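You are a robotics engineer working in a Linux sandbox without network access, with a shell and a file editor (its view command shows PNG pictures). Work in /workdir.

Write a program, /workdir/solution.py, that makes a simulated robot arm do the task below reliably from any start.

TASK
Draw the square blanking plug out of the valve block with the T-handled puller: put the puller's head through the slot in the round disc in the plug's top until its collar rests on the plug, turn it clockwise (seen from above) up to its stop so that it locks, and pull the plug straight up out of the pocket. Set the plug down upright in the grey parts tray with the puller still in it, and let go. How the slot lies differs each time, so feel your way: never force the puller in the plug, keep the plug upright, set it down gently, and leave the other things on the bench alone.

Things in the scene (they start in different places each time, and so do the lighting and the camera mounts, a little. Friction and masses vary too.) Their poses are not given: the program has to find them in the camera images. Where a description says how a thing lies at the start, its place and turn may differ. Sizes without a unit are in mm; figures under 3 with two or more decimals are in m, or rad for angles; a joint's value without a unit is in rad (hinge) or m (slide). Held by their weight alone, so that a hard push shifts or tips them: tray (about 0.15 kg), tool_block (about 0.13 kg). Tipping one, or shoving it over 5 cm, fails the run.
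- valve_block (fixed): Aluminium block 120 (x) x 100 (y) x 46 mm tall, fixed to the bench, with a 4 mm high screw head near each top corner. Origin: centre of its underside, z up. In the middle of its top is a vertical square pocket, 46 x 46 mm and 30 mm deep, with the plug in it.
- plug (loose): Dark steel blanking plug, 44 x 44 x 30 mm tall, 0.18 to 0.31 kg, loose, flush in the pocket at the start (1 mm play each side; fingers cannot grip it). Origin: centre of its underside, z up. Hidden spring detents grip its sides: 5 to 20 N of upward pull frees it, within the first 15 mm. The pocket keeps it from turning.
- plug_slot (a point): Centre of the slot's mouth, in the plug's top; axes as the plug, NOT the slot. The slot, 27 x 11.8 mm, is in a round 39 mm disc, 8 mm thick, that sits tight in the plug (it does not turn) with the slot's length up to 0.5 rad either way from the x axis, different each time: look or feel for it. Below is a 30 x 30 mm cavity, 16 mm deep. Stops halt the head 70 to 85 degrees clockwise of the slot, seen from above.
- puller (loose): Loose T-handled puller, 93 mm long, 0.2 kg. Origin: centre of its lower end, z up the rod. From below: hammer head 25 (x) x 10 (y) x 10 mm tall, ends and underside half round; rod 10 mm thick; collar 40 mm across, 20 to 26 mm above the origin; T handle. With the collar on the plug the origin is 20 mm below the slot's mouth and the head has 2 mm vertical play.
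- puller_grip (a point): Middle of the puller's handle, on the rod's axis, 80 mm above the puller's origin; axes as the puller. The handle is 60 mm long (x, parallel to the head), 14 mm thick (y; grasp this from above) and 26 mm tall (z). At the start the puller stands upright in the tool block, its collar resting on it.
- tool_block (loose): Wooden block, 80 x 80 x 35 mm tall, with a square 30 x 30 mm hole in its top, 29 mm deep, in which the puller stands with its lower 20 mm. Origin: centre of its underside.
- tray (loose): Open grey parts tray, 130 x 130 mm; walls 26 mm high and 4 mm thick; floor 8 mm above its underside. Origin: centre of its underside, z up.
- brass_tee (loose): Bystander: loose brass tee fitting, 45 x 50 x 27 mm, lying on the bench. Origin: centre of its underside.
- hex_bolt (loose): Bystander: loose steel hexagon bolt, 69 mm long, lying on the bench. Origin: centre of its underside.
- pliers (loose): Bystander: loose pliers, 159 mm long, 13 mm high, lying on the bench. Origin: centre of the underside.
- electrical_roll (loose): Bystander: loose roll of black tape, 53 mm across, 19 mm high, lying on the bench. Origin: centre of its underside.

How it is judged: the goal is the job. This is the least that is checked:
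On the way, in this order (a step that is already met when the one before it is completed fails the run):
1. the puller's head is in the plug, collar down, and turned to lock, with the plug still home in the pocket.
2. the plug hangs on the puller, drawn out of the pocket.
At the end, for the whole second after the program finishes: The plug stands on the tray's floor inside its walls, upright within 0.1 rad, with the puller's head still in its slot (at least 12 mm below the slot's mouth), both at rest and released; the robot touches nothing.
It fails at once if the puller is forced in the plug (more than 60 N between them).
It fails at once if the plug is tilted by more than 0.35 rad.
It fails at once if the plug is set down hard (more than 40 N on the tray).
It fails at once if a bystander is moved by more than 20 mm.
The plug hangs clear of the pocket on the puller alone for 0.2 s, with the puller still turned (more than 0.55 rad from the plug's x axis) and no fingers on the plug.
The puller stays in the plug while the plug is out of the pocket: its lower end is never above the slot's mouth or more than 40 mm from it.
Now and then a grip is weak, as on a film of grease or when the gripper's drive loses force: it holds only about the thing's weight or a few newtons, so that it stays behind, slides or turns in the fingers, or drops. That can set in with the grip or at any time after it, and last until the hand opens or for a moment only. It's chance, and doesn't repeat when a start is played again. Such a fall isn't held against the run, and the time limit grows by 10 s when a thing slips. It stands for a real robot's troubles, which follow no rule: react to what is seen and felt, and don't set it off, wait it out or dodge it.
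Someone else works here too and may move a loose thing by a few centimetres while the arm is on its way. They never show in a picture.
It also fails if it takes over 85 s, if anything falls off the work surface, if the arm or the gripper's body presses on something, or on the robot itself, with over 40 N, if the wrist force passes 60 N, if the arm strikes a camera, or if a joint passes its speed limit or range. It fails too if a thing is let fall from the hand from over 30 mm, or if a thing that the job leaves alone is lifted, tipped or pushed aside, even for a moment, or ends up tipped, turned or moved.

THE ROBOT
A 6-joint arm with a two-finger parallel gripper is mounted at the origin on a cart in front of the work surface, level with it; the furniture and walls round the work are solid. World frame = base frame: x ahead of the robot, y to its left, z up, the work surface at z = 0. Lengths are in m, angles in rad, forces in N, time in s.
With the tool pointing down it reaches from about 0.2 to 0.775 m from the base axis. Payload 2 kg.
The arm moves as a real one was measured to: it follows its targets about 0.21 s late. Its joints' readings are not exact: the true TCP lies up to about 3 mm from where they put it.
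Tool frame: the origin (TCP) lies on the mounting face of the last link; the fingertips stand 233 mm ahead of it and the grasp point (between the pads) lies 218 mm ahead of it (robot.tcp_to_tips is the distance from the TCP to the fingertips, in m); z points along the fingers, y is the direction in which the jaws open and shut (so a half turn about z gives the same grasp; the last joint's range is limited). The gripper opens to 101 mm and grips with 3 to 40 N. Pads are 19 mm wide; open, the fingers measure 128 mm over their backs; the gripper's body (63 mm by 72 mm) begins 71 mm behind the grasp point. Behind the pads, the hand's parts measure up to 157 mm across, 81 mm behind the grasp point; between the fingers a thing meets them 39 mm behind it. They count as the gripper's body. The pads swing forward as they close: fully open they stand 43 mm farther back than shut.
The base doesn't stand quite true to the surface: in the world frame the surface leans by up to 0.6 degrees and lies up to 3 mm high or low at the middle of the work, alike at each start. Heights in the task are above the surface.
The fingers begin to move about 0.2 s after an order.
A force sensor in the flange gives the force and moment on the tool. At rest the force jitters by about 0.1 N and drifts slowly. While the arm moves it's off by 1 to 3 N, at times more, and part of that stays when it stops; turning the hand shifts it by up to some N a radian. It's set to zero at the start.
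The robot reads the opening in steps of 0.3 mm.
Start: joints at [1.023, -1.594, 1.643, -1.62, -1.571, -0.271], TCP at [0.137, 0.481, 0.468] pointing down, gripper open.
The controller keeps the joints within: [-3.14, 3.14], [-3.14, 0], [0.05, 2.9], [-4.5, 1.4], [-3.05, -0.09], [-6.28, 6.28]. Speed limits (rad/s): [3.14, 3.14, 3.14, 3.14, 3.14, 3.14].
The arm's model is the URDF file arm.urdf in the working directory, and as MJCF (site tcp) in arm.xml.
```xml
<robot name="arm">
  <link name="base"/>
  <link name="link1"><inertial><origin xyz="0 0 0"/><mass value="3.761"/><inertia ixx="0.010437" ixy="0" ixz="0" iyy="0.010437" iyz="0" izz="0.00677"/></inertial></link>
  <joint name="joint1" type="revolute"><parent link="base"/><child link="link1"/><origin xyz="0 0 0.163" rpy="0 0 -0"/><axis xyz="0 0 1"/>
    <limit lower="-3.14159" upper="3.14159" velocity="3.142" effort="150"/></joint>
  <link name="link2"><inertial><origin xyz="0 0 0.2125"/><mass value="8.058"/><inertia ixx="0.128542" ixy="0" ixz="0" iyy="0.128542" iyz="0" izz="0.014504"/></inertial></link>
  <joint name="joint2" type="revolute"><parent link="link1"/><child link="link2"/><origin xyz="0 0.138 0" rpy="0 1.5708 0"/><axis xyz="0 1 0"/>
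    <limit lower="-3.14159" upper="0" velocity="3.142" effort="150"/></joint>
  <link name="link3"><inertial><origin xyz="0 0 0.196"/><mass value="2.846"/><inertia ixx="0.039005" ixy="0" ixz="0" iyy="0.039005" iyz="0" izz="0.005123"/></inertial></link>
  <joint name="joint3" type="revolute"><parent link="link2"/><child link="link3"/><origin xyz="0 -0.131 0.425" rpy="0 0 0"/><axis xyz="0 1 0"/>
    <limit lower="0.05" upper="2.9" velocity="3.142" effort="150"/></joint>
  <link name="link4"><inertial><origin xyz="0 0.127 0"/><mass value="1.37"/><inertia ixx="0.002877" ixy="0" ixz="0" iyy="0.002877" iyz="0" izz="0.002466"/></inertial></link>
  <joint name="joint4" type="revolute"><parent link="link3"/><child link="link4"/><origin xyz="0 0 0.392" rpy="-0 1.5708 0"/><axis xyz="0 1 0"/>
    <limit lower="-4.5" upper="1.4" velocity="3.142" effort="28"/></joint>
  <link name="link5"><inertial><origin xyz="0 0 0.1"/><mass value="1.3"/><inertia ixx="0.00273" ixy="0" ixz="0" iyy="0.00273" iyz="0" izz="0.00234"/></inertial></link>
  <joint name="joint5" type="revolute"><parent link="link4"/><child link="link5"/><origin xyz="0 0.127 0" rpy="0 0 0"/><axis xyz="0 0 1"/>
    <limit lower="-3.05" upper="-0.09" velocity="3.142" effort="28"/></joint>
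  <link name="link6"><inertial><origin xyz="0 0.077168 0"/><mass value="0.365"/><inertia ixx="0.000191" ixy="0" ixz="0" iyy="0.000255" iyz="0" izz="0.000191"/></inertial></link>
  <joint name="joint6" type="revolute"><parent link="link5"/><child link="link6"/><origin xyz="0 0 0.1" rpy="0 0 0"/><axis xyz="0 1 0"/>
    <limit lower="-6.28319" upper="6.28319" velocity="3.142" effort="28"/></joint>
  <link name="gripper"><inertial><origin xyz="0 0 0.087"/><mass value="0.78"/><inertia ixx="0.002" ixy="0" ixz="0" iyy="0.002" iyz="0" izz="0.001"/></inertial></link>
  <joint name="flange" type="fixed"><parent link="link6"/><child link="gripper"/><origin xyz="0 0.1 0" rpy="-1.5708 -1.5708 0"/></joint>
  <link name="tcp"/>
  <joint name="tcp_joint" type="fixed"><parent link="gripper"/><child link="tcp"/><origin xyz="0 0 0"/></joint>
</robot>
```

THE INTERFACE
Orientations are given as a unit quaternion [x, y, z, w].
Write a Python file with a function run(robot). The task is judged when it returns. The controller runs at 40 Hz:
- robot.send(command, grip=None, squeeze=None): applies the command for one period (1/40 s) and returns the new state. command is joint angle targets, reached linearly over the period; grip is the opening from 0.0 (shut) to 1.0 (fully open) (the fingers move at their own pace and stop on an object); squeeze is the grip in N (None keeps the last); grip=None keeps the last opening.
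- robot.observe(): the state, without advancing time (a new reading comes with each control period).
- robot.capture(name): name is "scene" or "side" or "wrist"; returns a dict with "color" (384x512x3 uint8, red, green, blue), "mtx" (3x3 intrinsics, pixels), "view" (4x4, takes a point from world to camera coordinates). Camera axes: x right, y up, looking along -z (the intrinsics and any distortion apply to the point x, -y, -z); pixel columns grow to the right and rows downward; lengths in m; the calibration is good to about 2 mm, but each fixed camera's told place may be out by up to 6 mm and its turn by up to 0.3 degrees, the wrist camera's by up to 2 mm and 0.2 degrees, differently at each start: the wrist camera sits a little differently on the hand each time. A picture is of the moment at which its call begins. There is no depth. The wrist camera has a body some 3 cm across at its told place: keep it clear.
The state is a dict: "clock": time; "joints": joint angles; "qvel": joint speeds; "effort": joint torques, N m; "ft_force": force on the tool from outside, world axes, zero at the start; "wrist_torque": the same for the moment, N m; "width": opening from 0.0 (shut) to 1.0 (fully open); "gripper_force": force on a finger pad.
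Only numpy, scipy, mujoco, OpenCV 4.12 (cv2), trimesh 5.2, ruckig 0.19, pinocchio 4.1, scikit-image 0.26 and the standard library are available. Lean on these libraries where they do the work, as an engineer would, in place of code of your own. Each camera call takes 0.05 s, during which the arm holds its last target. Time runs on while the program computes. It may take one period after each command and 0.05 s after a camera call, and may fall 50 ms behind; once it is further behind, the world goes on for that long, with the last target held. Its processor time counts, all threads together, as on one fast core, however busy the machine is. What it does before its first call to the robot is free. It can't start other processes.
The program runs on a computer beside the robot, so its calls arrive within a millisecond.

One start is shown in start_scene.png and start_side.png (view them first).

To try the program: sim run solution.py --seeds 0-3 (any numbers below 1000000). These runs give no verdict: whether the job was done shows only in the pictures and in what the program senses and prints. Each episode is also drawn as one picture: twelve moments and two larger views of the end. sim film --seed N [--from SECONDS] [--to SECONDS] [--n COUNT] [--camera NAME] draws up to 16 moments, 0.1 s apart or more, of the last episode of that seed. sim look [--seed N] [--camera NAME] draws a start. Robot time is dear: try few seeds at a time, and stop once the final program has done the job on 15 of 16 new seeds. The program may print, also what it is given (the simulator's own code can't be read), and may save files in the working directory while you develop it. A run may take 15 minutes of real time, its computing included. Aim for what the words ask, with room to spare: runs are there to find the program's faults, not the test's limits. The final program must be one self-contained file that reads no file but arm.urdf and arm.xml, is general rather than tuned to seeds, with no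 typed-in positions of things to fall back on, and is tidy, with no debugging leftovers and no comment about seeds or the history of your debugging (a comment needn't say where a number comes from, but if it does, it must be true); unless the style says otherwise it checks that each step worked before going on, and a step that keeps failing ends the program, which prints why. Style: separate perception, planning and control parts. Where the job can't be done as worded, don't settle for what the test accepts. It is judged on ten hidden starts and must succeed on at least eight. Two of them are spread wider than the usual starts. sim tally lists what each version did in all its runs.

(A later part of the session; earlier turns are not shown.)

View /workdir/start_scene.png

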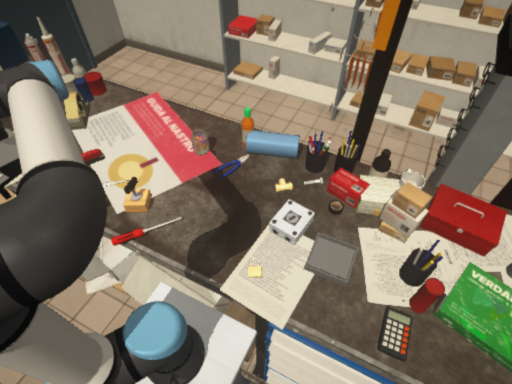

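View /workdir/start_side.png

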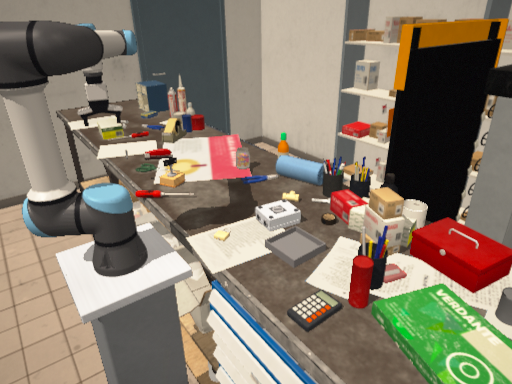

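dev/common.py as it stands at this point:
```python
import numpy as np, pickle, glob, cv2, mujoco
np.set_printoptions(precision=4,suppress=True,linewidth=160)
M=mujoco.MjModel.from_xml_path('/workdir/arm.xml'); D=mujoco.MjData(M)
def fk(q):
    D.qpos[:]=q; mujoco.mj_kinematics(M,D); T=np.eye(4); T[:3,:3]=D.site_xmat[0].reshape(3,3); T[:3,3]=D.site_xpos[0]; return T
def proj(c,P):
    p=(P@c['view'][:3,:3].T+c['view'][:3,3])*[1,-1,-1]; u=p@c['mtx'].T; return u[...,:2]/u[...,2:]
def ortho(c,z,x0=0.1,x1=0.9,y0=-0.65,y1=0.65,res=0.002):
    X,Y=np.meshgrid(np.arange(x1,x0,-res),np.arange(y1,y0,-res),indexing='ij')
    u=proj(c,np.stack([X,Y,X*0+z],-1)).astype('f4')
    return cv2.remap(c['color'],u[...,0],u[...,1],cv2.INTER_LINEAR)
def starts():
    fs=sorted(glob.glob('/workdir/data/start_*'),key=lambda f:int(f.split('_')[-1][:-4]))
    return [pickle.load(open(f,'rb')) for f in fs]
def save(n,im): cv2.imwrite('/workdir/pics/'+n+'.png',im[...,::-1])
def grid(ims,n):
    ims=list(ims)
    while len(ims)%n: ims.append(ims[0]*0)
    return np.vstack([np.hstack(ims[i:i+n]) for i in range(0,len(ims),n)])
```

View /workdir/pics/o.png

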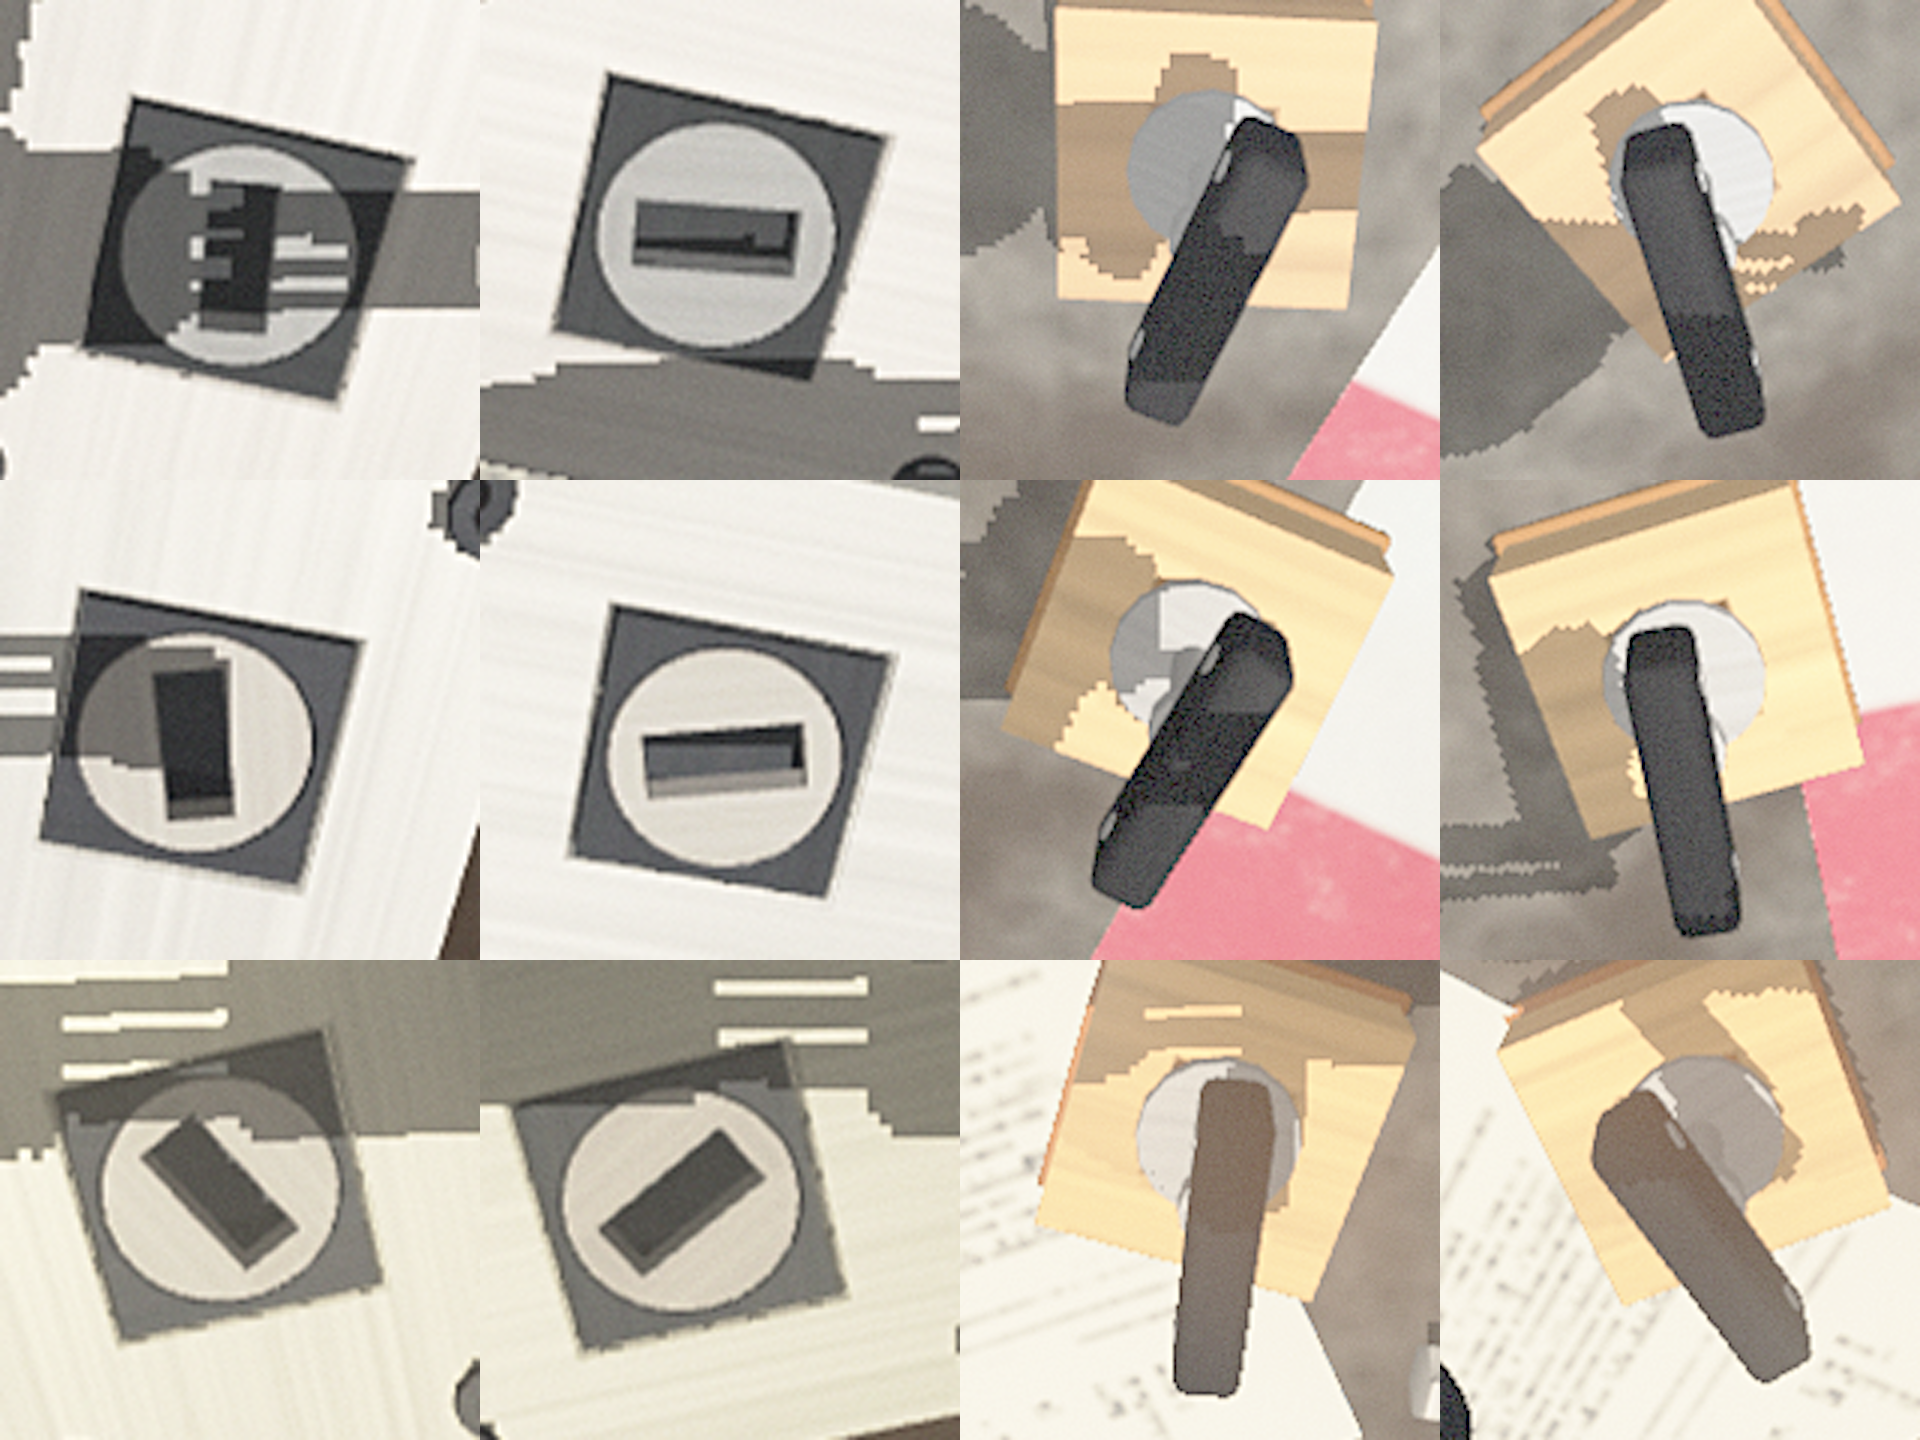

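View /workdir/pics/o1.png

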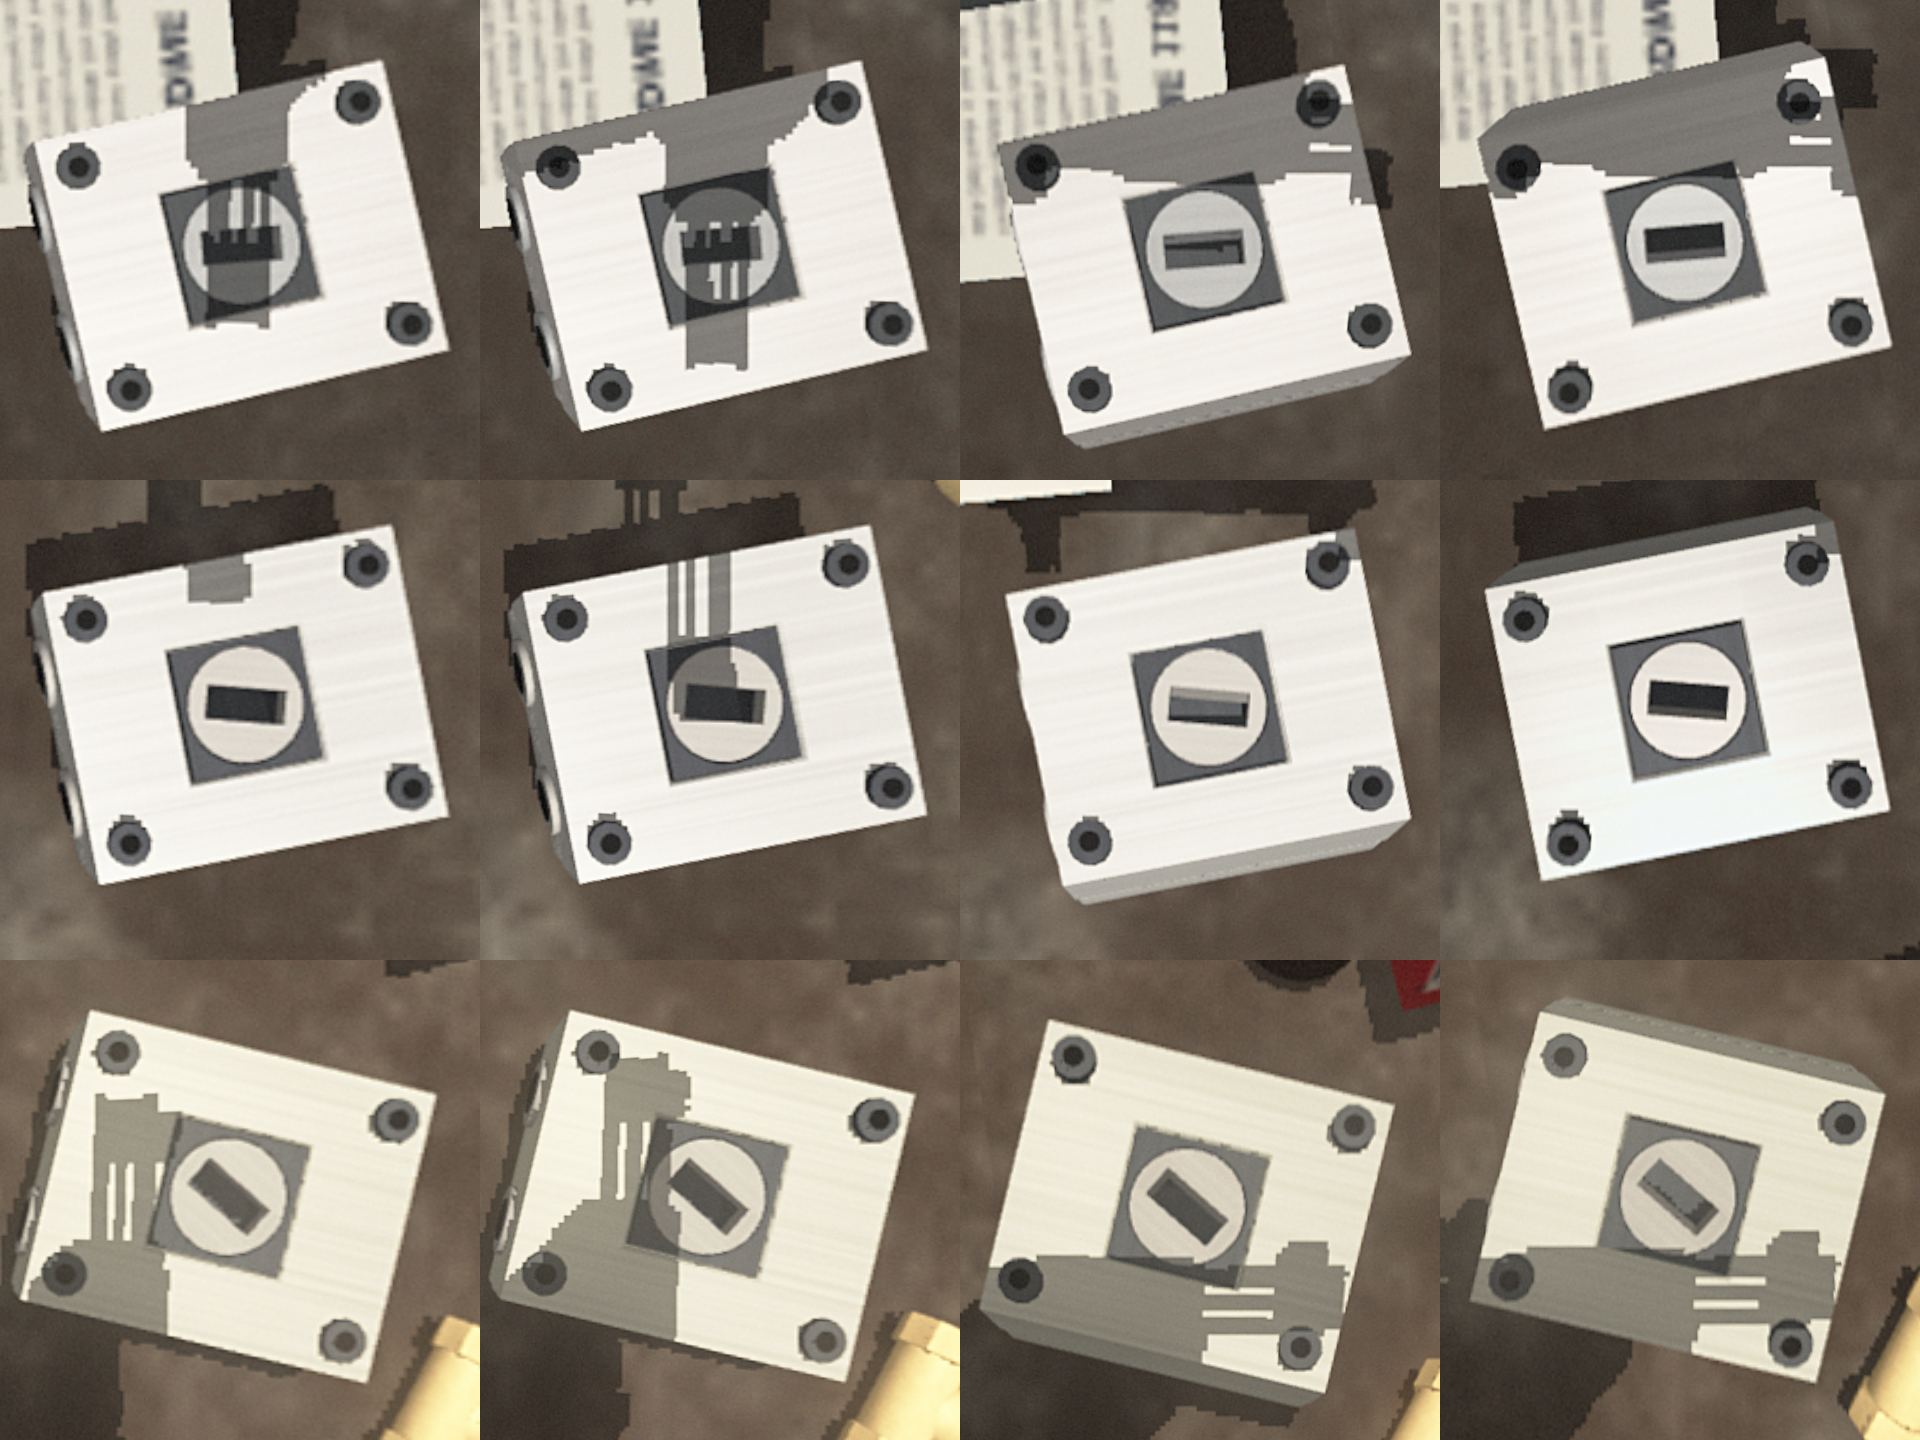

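```bash
cd /workdir/dev; cat > p1.py <<'E'
"""Draw the blanking plug out of the valve block with the puller and set it in the tray.

Perception fits the things' outlines to the camera pictures, control moves the hand and
feels for contact, and the plan runs the steps, checks each one and repeats what failed.
Lengths are in m, angles in rad, forces in N. A pose is (x, y, z, yaw) in the world frame.
"""
from collections import deque, namedtuple
from functools import cached_property

import cv2
import mujoco
import numpy as np
from scipy.optimize import least_squares
from scipy.spatial.transform import Rotation

cv2.setNumThreads(1)

# ======================================================================================
# The things, as the task describes them
# ======================================================================================

VALVE_HALF, VALVE_TOP = (0.060, 0.050), 0.046
PLUG_HALF, PLUG_HEIGHT = 0.022, 0.030
DISC_RADIUS, SLOT_HALF, SLOT_RANGE = 0.0195, (0.0135, 0.0059), 0.5
STOP_MIN, STOP_MAX = np.radians(70), np.radians(85)
COLLAR_RADIUS, COLLAR_LOW, COLLAR_TOP = 0.020, 0.020, 0.026
HANDLE_HALF, HANDLE_Z = np.array([0.030, 0.007, 0.013]), 0.080
HEAD_PLAY = 0.002
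BLOCK_HALF, BLOCK_TOP = 0.040, 0.035
TRAY_HALF, TRAY_INNER, TRAY_RIM, TRAY_FLOOR = 0.065, 0.061, 0.026, 0.008
GRASP_DEPTH, MAX_OPENING, REACH = 0.218, 0.101, (0.2, 0.775)


class Failure(Exception):
    """A step that cannot be completed."""


def rot_z(angle):
    c, s = np.cos(angle), np.sin(angle)
    return np.array([[c, -s, 0.0], [s, c, 0.0], [0.0, 0.0, 1.0]])


def placed(points, pose):
    """Points of a thing's own frame in the world."""
    return points @ rot_z(pose[3]).T + pose[:3]


def nearest_half_turn(yaw, wanted):
    """The angle yaw + k * pi that lies nearest to the wanted one."""
    return wanted + (yaw - wanted + np.pi / 2) % np.pi - np.pi / 2


# ======================================================================================
# Perception
# ======================================================================================

class Picture:
    """A camera picture with its projection. `hand` is the hand's rotation, for the wrist camera."""

    def __init__(self, shot, hand=None, mount=np.zeros(3)):
        self.rgb = shot["color"].astype(np.float32)
        self.hand = hand
        view = np.array(shot["view"], float)
        if hand is not None:
            view[:3, 3] -= view[:3, :3] @ hand @ mount
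        self.eye = -view[:3, :3].T @ view[:3, 3]
        self.matrix = shot["mtx"] @ np.diag([1.0, -1.0, -1.0]) @ view[:3]

    def project(self, points):
        pixels = points @ self.matrix[:, :3].T + self.matrix[:, 3]
        return pixels[..., :2] / pixels[..., 2:]

    def top_view(self, image, pose, size, step):
        """The image as seen from straight above, in the plane of a pose, and its pixel-to-xy map."""
        to_world = np.zeros((4, 3))
        to_world[:2, :2] = rot_z(pose[3])[:2, :2] * step
        to_world[:2, 2] = pose[:2] - to_world[:2, :2] @ np.full(2, (size - 1) / 2)
        to_world[2:, 2] = pose[2], 1.0
        flags = cv2.INTER_LINEAR | cv2.WARP_INVERSE_MAP
        return cv2.warpPerspective(image, self.matrix @ to_world, (size, size), flags=flags), to_world[:2]

    @cached_property
    def smooth(self):
        return cv2.GaussianBlur(self.rgb, (0, 0), 0.7)

    @cached_property
    def edge_field(self):
        """Edge direction as (cos 2a, sin 2a), of length near 1 on any clear edge, lit or in shadow."""
        log = np.log(self.smooth + 25)
        gx, gy = cv2.Sobel(log, -1, 1, 0, scale=0.125), cv2.Sobel(log, -1, 0, 1, scale=0.125)
        xx, yy, xy = (gx * gx).mean(2), (gy * gy).mean(2), (gx * gy).mean(2)
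        return np.dstack([xx - yy, 2 * xy]) / (xx + yy + 0.04 ** 2)[..., None]


def sample(image, pixels):
    pixels = pixels.astype(np.float32)
    return cv2.remap(image, pixels[..., 0], pixels[..., 1], cv2.INTER_LINEAR)


# ---- Outlines: points on a thing's visible edges, in its own frame --------------------

# `sign` is +1 where the picture is brighter on the right of the tangent, -1 on the left,
# and 0 where it may be either. Outlines run anticlockwise, so +1 means a dark inside.
Outline = namedtuple("Outline", "points tangents sign")


def join(*outlines):
    return Outline(*(np.concatenate(part) for part in zip(*outlines)))


def select(outline, keep):
    return Outline(*(part[keep] for part in outline))


def circle(radius, z, sign=0, count=48):
    angle = np.linspace(0, 2 * np.pi, count, endpoint=False)
    c, s = np.cos(angle), np.sin(angle)
    return Outline(np.c_[radius * c, radius * s, np.full(count, z)], np.c_[-s, c, 0 * s], np.full(count, sign))


def rectangle(half, z, spacing, sign=0):
    corners = np.c_[np.array([[1, 1], [-1, 1], [-1, -1], [1, -1]]) * half, np.full(4, z)]
    return polygon(corners, spacing, sign, margin=0.08)


def polygon(corners, spacing, sign, margin=0.0):
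    sides = np.roll(corners, -1, 0) - corners
    lengths = np.linalg.norm(sides, axis=1)
    ends = np.cumsum(lengths)
    along = np.arange(spacing / 2, ends[-1], spacing)
    side = np.searchsorted(ends, along)
    share = 1 - (ends[side] - along) / lengths[side]
    share = margin + share * (1 - 2 * margin)
    return Outline(corners[side] + share[:, None] * sides[side], sides[side] / lengths[side, None],
                   np.full(len(side), sign))


def facing(outline, eye):
    """Which edge points lie on the side of the thing that is turned to the eye."""
    return np.cross(outline.tangents, eye - outline.points)[:, 2] < 0


def valve_outline(eye):
    """Origin: the slot's mouth."""
    return join(rectangle(VALVE_HALF, 0.0, 0.005), circle(DISC_RADIUS, 0.0, -1))


def slot_outline(eye):
    return rectangle(SLOT_HALF, 0.0, 0.0015, +1)


def tray_outline(eye):
    near = [rectangle(TRAY_HALF, 0.0, 0.012)]
    far = [rectangle(TRAY_INNER, z, 0.012) for z in (TRAY_RIM, TRAY_FLOOR)]
    return join(rectangle(TRAY_HALF, TRAY_RIM, 0.012), *(select(o, facing(o, eye)) for o in near),
                *(select(o, ~facing(o, eye)) for o in far))


def handle_vertices(radii=(0.005, 0.003, 0.005)):
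    """The handle as a box with rounded corners."""
    rays = np.mgrid[:3, :3, :3].reshape(3, -1).T[1:]
    corner = HANDLE_HALF - radii + radii * rays / np.linalg.norm(rays, axis=1, keepdims=True)
    signs = np.mgrid[-1:2:2, -1:2:2, -1:2:2].reshape(3, -1).T
    return (signs[:, None] * corner).reshape(-1, 3) + [0, 0, HANDLE_Z]


HANDLE = handle_vertices()


def puller_outline(eye):
    """The dark handle's silhouette and what it leaves in view of the collar's rim."""
    def flat(points):
        return (1000 * (points - eye)[:, :2] / (eye - points)[:, 2:]).astype(np.float32)

    hull = cv2.convexHull(flat(HANDLE), returnPoints=False)[:, 0]
    top, low = circle(COLLAR_RADIUS, COLLAR_TOP), circle(COLLAR_RADIUS, COLLAR_LOW)
    collar = join(select(top, ~facing(top, eye)), select(low, facing(low, eye)))
    cover = flat(HANDLE[hull])
    clear = np.array([cv2.pointPolygonTest(cover, p.tolist(), True) < -6 for p in flat(collar.points)])
    return join(polygon(HANDLE[hull], 0.003, +1), select(collar, clear))


def seen_outline(shape, picture, pose):
    """A shape's outline for this picture, with its pixels and their normals."""
    outline = shape((picture.eye - pose[:3]) @ rot_z(pose[3]))
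    pixels = picture.project(placed(outline.points, pose))
    along = picture.project(placed(outline.points + 1e-4 * outline.tangents, pose)) - pixels
    along /= np.linalg.norm(along, axis=1, keepdims=True)
    return outline, pixels, np.c_[-along[:, 1], along[:, 0]]


# ---- Matching outlines to pictures ----------------------------------------------------

def search_pose(shape, pictures, guess, radius, step, turns):
    """The best pose on a grid round the guess, and its edge support (1 = every edge is there)."""
    line = np.arange(-round(radius / step), round(radius / step) + 1) * step
    shifts = np.array([(x, y, 0.0) for x in line for y in line])
    scores = np.zeros((len(turns), len(shifts)))
    for picture in pictures:
        moves = (shifts @ picture.matrix[:, :3].T).astype(np.float32)[:, None]
        for score, turn in zip(scores, turns):
            pose = guess + [0, 0, 0, turn]
            outline, _, normals = seen_outline(shape, picture, pose)
            rays = placed(outline.points, pose) @ picture.matrix[:, :3].T + picture.matrix[:, 3]
            rays = rays.astype(np.float32) + moves
            field = sample(picture.edge_field, rays[..., :2] / rays[..., 2:])
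            nx, ny = normals.T
            score += (field[..., 0] @ (nx * nx - ny * ny) + field[..., 1] @ (2 * nx * ny)) / len(nx)
    i, j = np.unravel_index(np.argmax(scores), scores.shape)
    return guess + np.r_[shifts[j], turns[i]], scores[i, j] / len(pictures)


def find_edges(picture, pixels, normals, sign, reach):
    """Distance along each normal to the clearest edge within reach (pixels), and whether there is one."""
    offsets = np.arange(-reach - 1, reach + 1.01, 0.25)
    profile = sample(picture.smooth, pixels[:, None] + offsets[:, None] * normals[:, None])
    change = profile[:, 4:] - profile[:, :-4]
    offsets = offsets[2:-2]
    strength = np.sqrt((change ** 2).mean(2)) * (sign[:, None] * change.sum(2) >= 0)
    contrast = strength / (profile[:, 2:-2].mean(2) + 25)
    before, here, after = strength[:, :-2], strength[:, 1:-1], strength[:, 2:]
    peak = (here > before) & (here >= after) & (contrast[:, 1:-1] > 0.035)
    merit = peak * np.sqrt(contrast[:, 1:-1]) * np.exp(-0.5 * (offsets[1:-1] / reach) ** 2)
    best = np.arange(len(pixels)), merit.argmax(1)
    bend = np.minimum(before[best] - 2 * here[best] + after[best], -1e-6)
    return offsets[1:-1][best[1]] + 0.125 * (before[best] - after[best]) / bend, peak[best]


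Fit = namedtuple("Fit", "pose support mount")


def fit_pose(shape, pictures, guess, spread, mount_spread=1e-6, reaches=(4, 3, 2, 1.5)):
    """Refine a pose, known to within `spread`, and if asked the wrist camera's place on the hand.

    The support is the share of the outline that ends up within a pixel of an edge.
    """
    start = np.r_[guess, 0.0, 0.0]
    scale = np.r_[spread, mount_spread, mount_spread]

    def pose_for(picture, x):
        state = start + scale * x
        shift = np.zeros(3) if picture.hand is None else picture.hand[:, :2] @ state[4:]
        return state[:4] - np.r_[shift, 0.0]

    def misfit(x):
        return np.concatenate([((picture.project(placed(points, pose_for(picture, x))) - edges) * normals).sum(1)
                               for picture, points, edges, normals in matches])

    x = np.zeros(6)
    for reach in reaches:
        matches, total = [], 0
        for picture in pictures:
            outline, pixels, normals = seen_outline(shape, picture, pose_for(picture, x))
            offset, found = find_edges(picture, pixels, normals, outline.sign, reach)
            edges = pixels + offset[:, None] * normals
            matches.append((picture, outline.points[found], edges[found], normals[found]))
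            total += len(pixels)
        x = least_squares(lambda x: np.r_[misfit(x), x], x, loss="soft_l1", f_scale=reach / 6, max_nfev=8).x
    state = start + scale * x
    return Fit(state[:4], np.sum(np.abs(misfit(x)) < 1.0) / total, np.r_[state[4:], 0.0])
E
cat > t1.py <<'E'
from common import *
from p1 import *
import time
def draw(p,shape,pose,h=90,n=480):
    o,px,nr=seen_outline(shape,p,pose); c=px.mean(0); k=n/2/h
    im=cv2.warpAffine((255*(p.rgb/255)**.6).astype('u1'),np.array([[k,0,n/2-k*c[0]],[0,k,n/2-k*c[1]]]),(n,n),flags=cv2.INTER_CUBIC)
    for u,m in zip((px-c)*k+n/2,nr): cv2.circle(im,tuple(u.round().astype(int).tolist()),1,(0,255,0),-1)
    return im
if __name__=='__main__':
  E=[pickle.load(open(f,'rb')) for f in sorted(glob.glob('../data/ex_*'))]
  ims=[]
  for e in E:
    mk=lambda c,m=np.zeros(3):Picture(c,fk(c['state']['joints'])[:3,:3],m)
    P=[mk(c) for c in e['shots']]; v=e['f']['valve'][0]; g=np.r_[v[1:3],.046,v[3]]
    t=time.time(); G=[]
    for p in P[1:5]:
        g1,s=search_pose(valve_outline,[p],g,.012,.001,np.arange(-.16,.17,.02)); f=fit_pose(valve_outline,[p],g1,[.005,.005,.005,.05]); print(round(s,2),f.pose*1e3,f.support); G.append(f.pose)
    f=fit_pose(valve_outline,P[2:5],np.mean(G,0),[.005,.005,.005,.05],.003,(7,5,3,2,1.5)); print(f.pose*1e3,f.support,f.mount*1e3,time.time()-t)
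    P=[mk(c,f.mount) for c in e['shots']]
    for p in P[1:5]: print('   ',fit_pose(valve_outline,[p],f.pose,[.005,.005,.005,.05]).pose*1e3)
    for pp in [[p] for p in P[1:5]]+[P[2:5]]:
        g,s=search_pose(slot_outline,pp,f.pose,0,1,np.arange(-.6,.6,.02)); sl=fit_pose(slot_outline,pp,g,[1e-4,1e-4,1e-6,.05],reaches=(2,1.5)); print('slot',s,sl.pose*1e3,sl.support)
    ims.append(draw(P[2],slot_outline,sl.pose,50))
    b=e['f']['block'][0]
    for p in P[5:8]:
        t=time.time(); g,s=search_pose(puller_outline,[p],np.r_[b[1:3],f.pose[2]-.046+.015,0],.015,.001,np.arange(-1.57,1.57,.06)); r=fit_pose(puller_outline,[p],g,[.005,.005,.001,.1]); print('puller',s,r.pose*1e3,r.support,time.time()-t)
        if p is not P[5]: ims.append(draw(p,puller_outline,r.pose,70))
    b=e['f']['tray'][0]; t=time.time()
    g,s=search_pose(tray_outline,[P[0]],np.r_[b[1:3],0,b[3]],.05,.002,np.arange(-.3,.3,.03)); print('tray',s,g,time.time()-t); ims.append(draw(P[0],tray_outline,g,130))
  save('o',grid(ims,4))
E
python3 t1.py
```

View /workdir/pics/o.png

```text
0.85 [ 479.5689  -26.1197   43.9081 -229.6175] 0.9779411764705882
0.86 [ 479.6296  -26.1037   43.56   -229.6883] 0.9779411764705882
0.84 [ 479.6629  -25.7812   43.8722 -226.0152] 0.9632352941176471
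0.78 [ 479.7983  -26.4018   44.1541 -230.23  ] 0.8235294117647058
[ 479.7498  -26.0273   43.7991 -228.5287] 0.9240196078431373 [-0.2122  0.0714  0.    ] 0.2887084484100342
    [ 479.7918  -26.0319   43.8469 -229.4781]
    [ 479.8581  -26.0372   43.5236 -229.7179]
    [ 479.7288  -25.9759   43.8826 -225.9112]
    [ 479.7201  -26.1644   44.1112 -229.7976]
slot 0.751321632028976 [479.7621 -26.14    43.7991 -73.348 ] 0.9615384615384616
slot 0.7062307287021938 [479.7544 -26.1331  43.7991 -74.3189] 0.9423076923076923
slot 0.9579571189590096 [479.754  -26.0718  43.7991 -80.0131] 1.0
slot 0.9773215503972684 [479.7623 -26.0172  43.7991 -83.9228] 1.0
slot 0.8805031326861573 [479.7701 -26.0809  43.7991 -79.1757] 0.967948717948718
puller 0.7937667779140444 [ 416.5368  284.5616   14.0506 -427.5822] 0.9518072289156626 0.1449568271636963
puller 0.817389407050839 [ 416.5652  284.5848   13.8427 -426.7442] 0.9770114942528736 0.15394020080566406
puller 0.7525277829713201 [ 417.02    284.4509   12.6547 -423.3872] 0.8421052631578947 0.1587533950805664
tray 0.6624998549547325 [ 0.4299 -0.2103  0.     -0.1718] 0.1700301170349121
0.95 [ 534.8934   63.8954   42.9034 -192.7589] 1.0
0.87 [ 535.0186   63.6349   42.5658 -192.6479] 1.0
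0.87 [ 534.8369   63.574    43.4275 -190.3054] 0.9558823529411765
0.87 [ 534.5525   63.6109   42.9927 -195.864 ] 1.0
[ 534.7359   63.501    42.9191 -193.5156] 0.9803921568627451 [ 0.1386 -0.1682  0.    ] 0.2556023597717285
    [ 534.743    63.7412   42.911  -192.927 ]
    [ 534.88     63.477    42.6032 -192.5305]
    [ 534.681    63.7006   43.3857 -190.3451]
    [ 534.7252   63.4803   43.0067 -195.0959]
slot 0.9723966965648891 [534.7387  63.6672  42.9191  74.6655] 1.0
slot 0.9558909691605838 [534.74    63.5568  42.9191  73.7695] 1.0
slot 0.9501035203672701 [534.7469  63.4658  42.9191  84.2118] 1.0
slot 0.9810522849211677 [534.7475  63.5008  42.9191  77.8026] 1.0
slot 0.9619451293811733 [534.7631  63.509   42.9191  78.4834] 1.0
puller 0.8595408101258163 [ 454.9402  322.2767   12.5904 -523.5926] 0.9285714285714286 0.1454019546508789
puller 0.8375416013977887 [ 454.9056  322.0868   12.9432 -523.6203] 0.9550561797752809 0.14668583869934082
puller 0.7918544481839721 [ 455.1991  322.0699   11.7459 -525.0499] 0.8775510204081632 0.1513686180114746
tray 0.7748569839770755 [ 0.3675 -0.3315  0.      0.09  ] 0.16524982452392578
0.95 [613.7763 -67.2216  43.395  236.784 ] 1.0
0.89 [613.8218 -67.319   42.9892 238.0966] 1.0
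0.83 [612.3923 -65.0603  43.3    239.9494] 0.9926470588235294
0.88 [615.9535 -66.0743  43.497  234.5861] 0.9779411764705882
[614.1793 -65.5352  43.1926 237.9487] 0.9901960784313726 [-0.4329  1.7878  0.    ] 0.2749602794647217
    [614.2082 -65.4452  43.3688 236.6886]
    [614.2602 -65.5329  42.9829 237.7973]
    [614.1745 -65.4987  43.2713 240.1904]
    [614.1652 -65.6206  43.4448 235.086 ]
slot 0.9450891437708401 [614.1959 -65.5304  43.1926 722.3243] 1.0
slot 0.9221666503372405 [614.2232 -65.5465  43.1926 721.9532] 1.0
slot 0.9606157564717471 [614.2134 -65.5407  43.1926 718.7289] 1.0
slot 0.932000679509009 [614.2185 -65.5426  43.1926 717.7734] 1.0
slot 0.9382610287726655 [614.2513 -65.5395  43.1926 718.9057] 1.0
puller 0.7560292787660765 [ 483.5622 -350.3193   12.1793 -109.5192] 0.9387755102040817 0.15203332901000977
puller 0.7622077360765883 [ 483.3692 -350.443    13.5705 -109.5434] 0.8910891089108911 0.1554253101348877
puller 0.7864220108183162 [ 483.1963 -350.2409   14.2866 -104.716 ] 0.9090909090909091 0.15615439414978027
tray 0.6625672804244062 [ 0.4795  0.3495  0.     -0.    ] 0.17701053619384766
```

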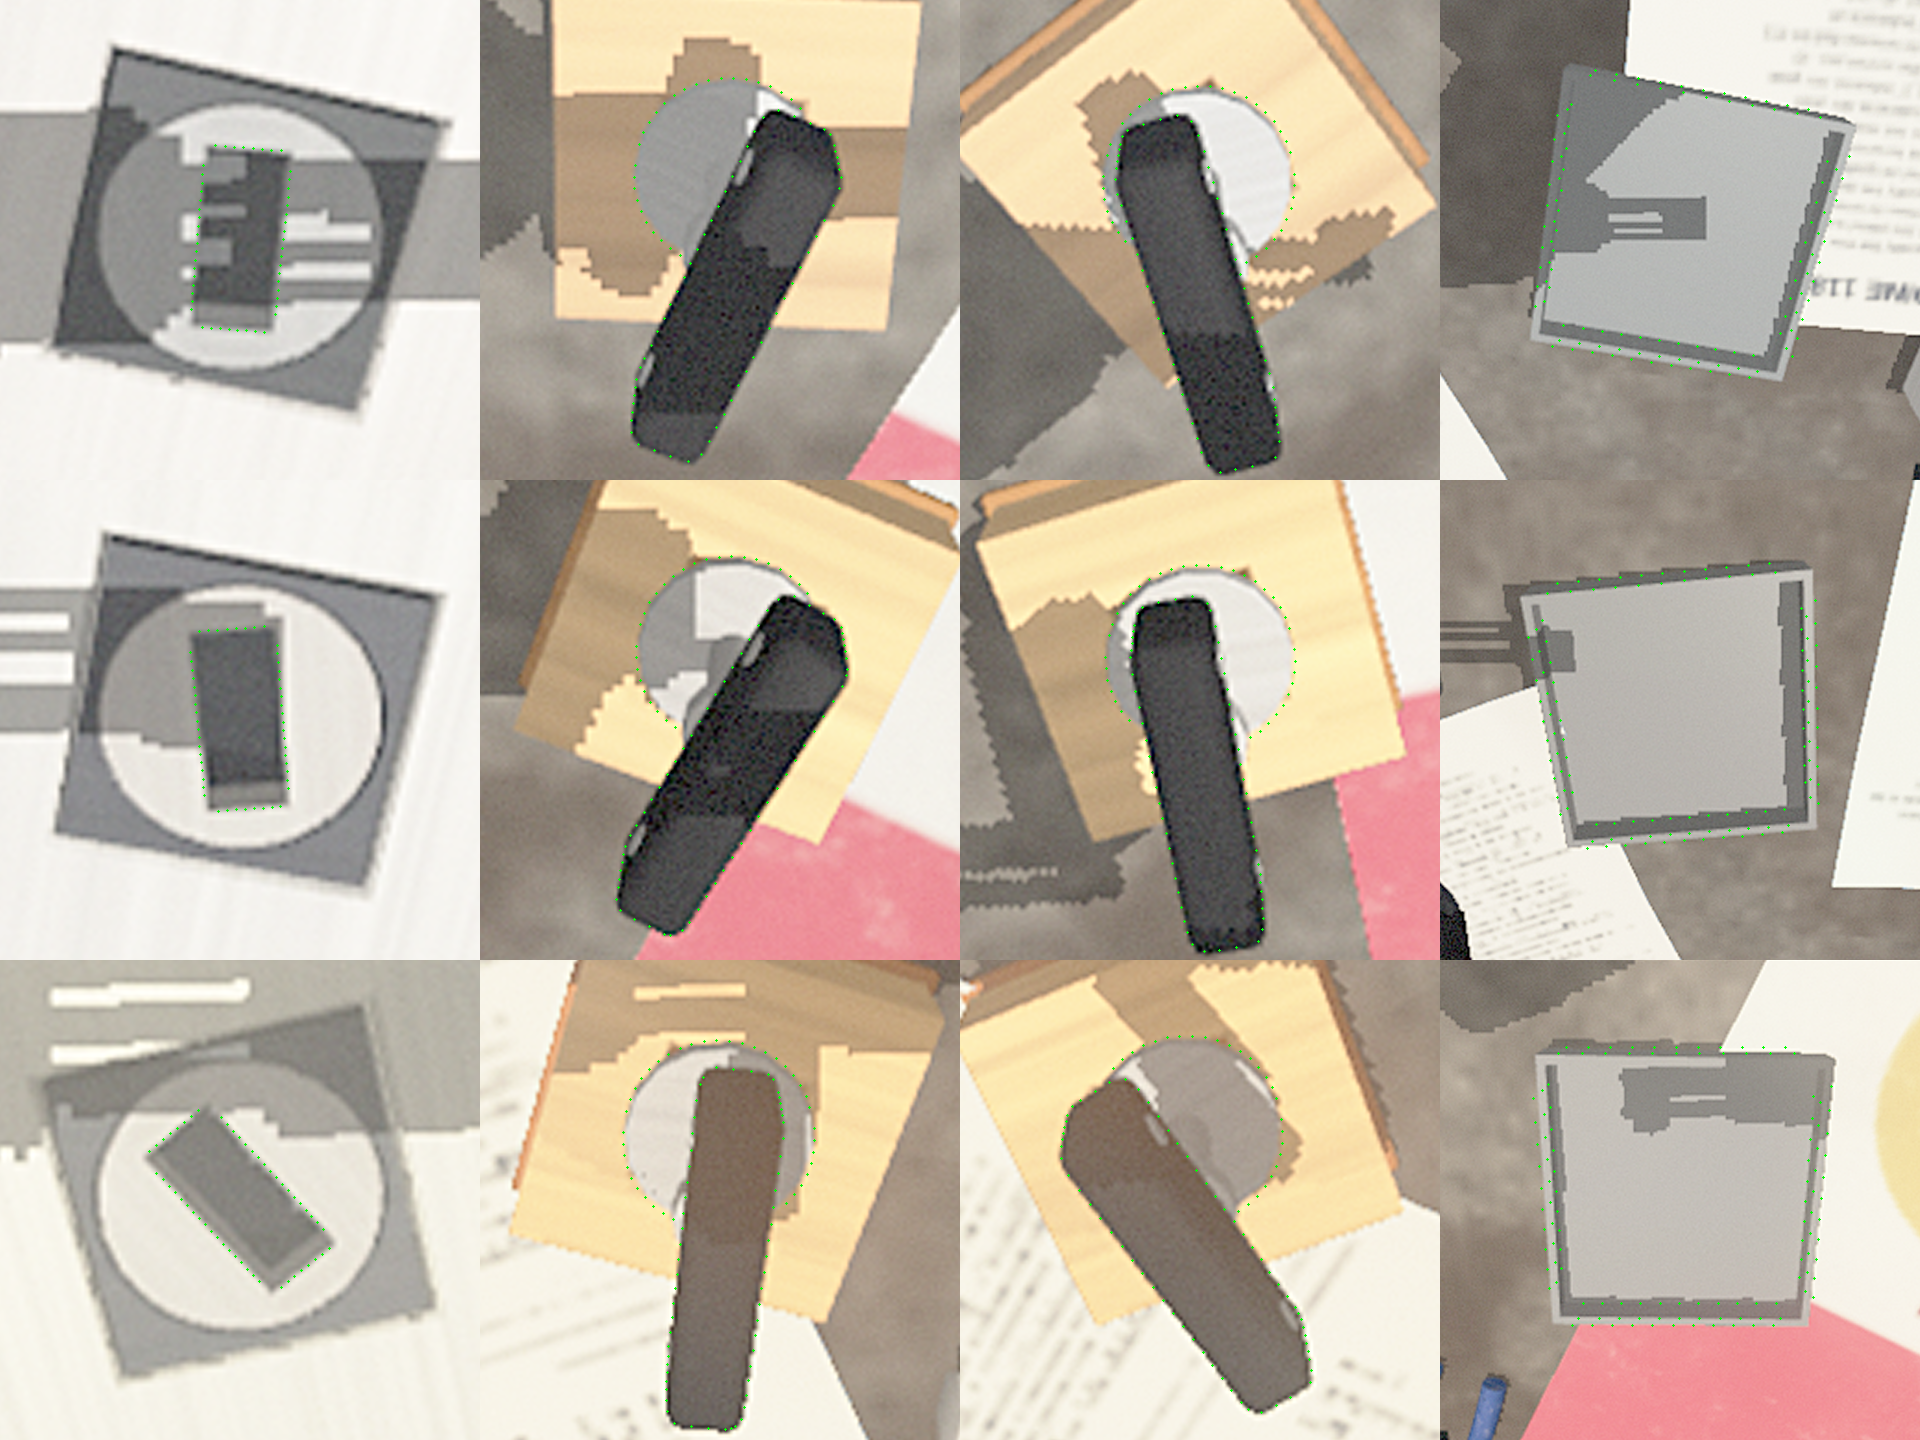

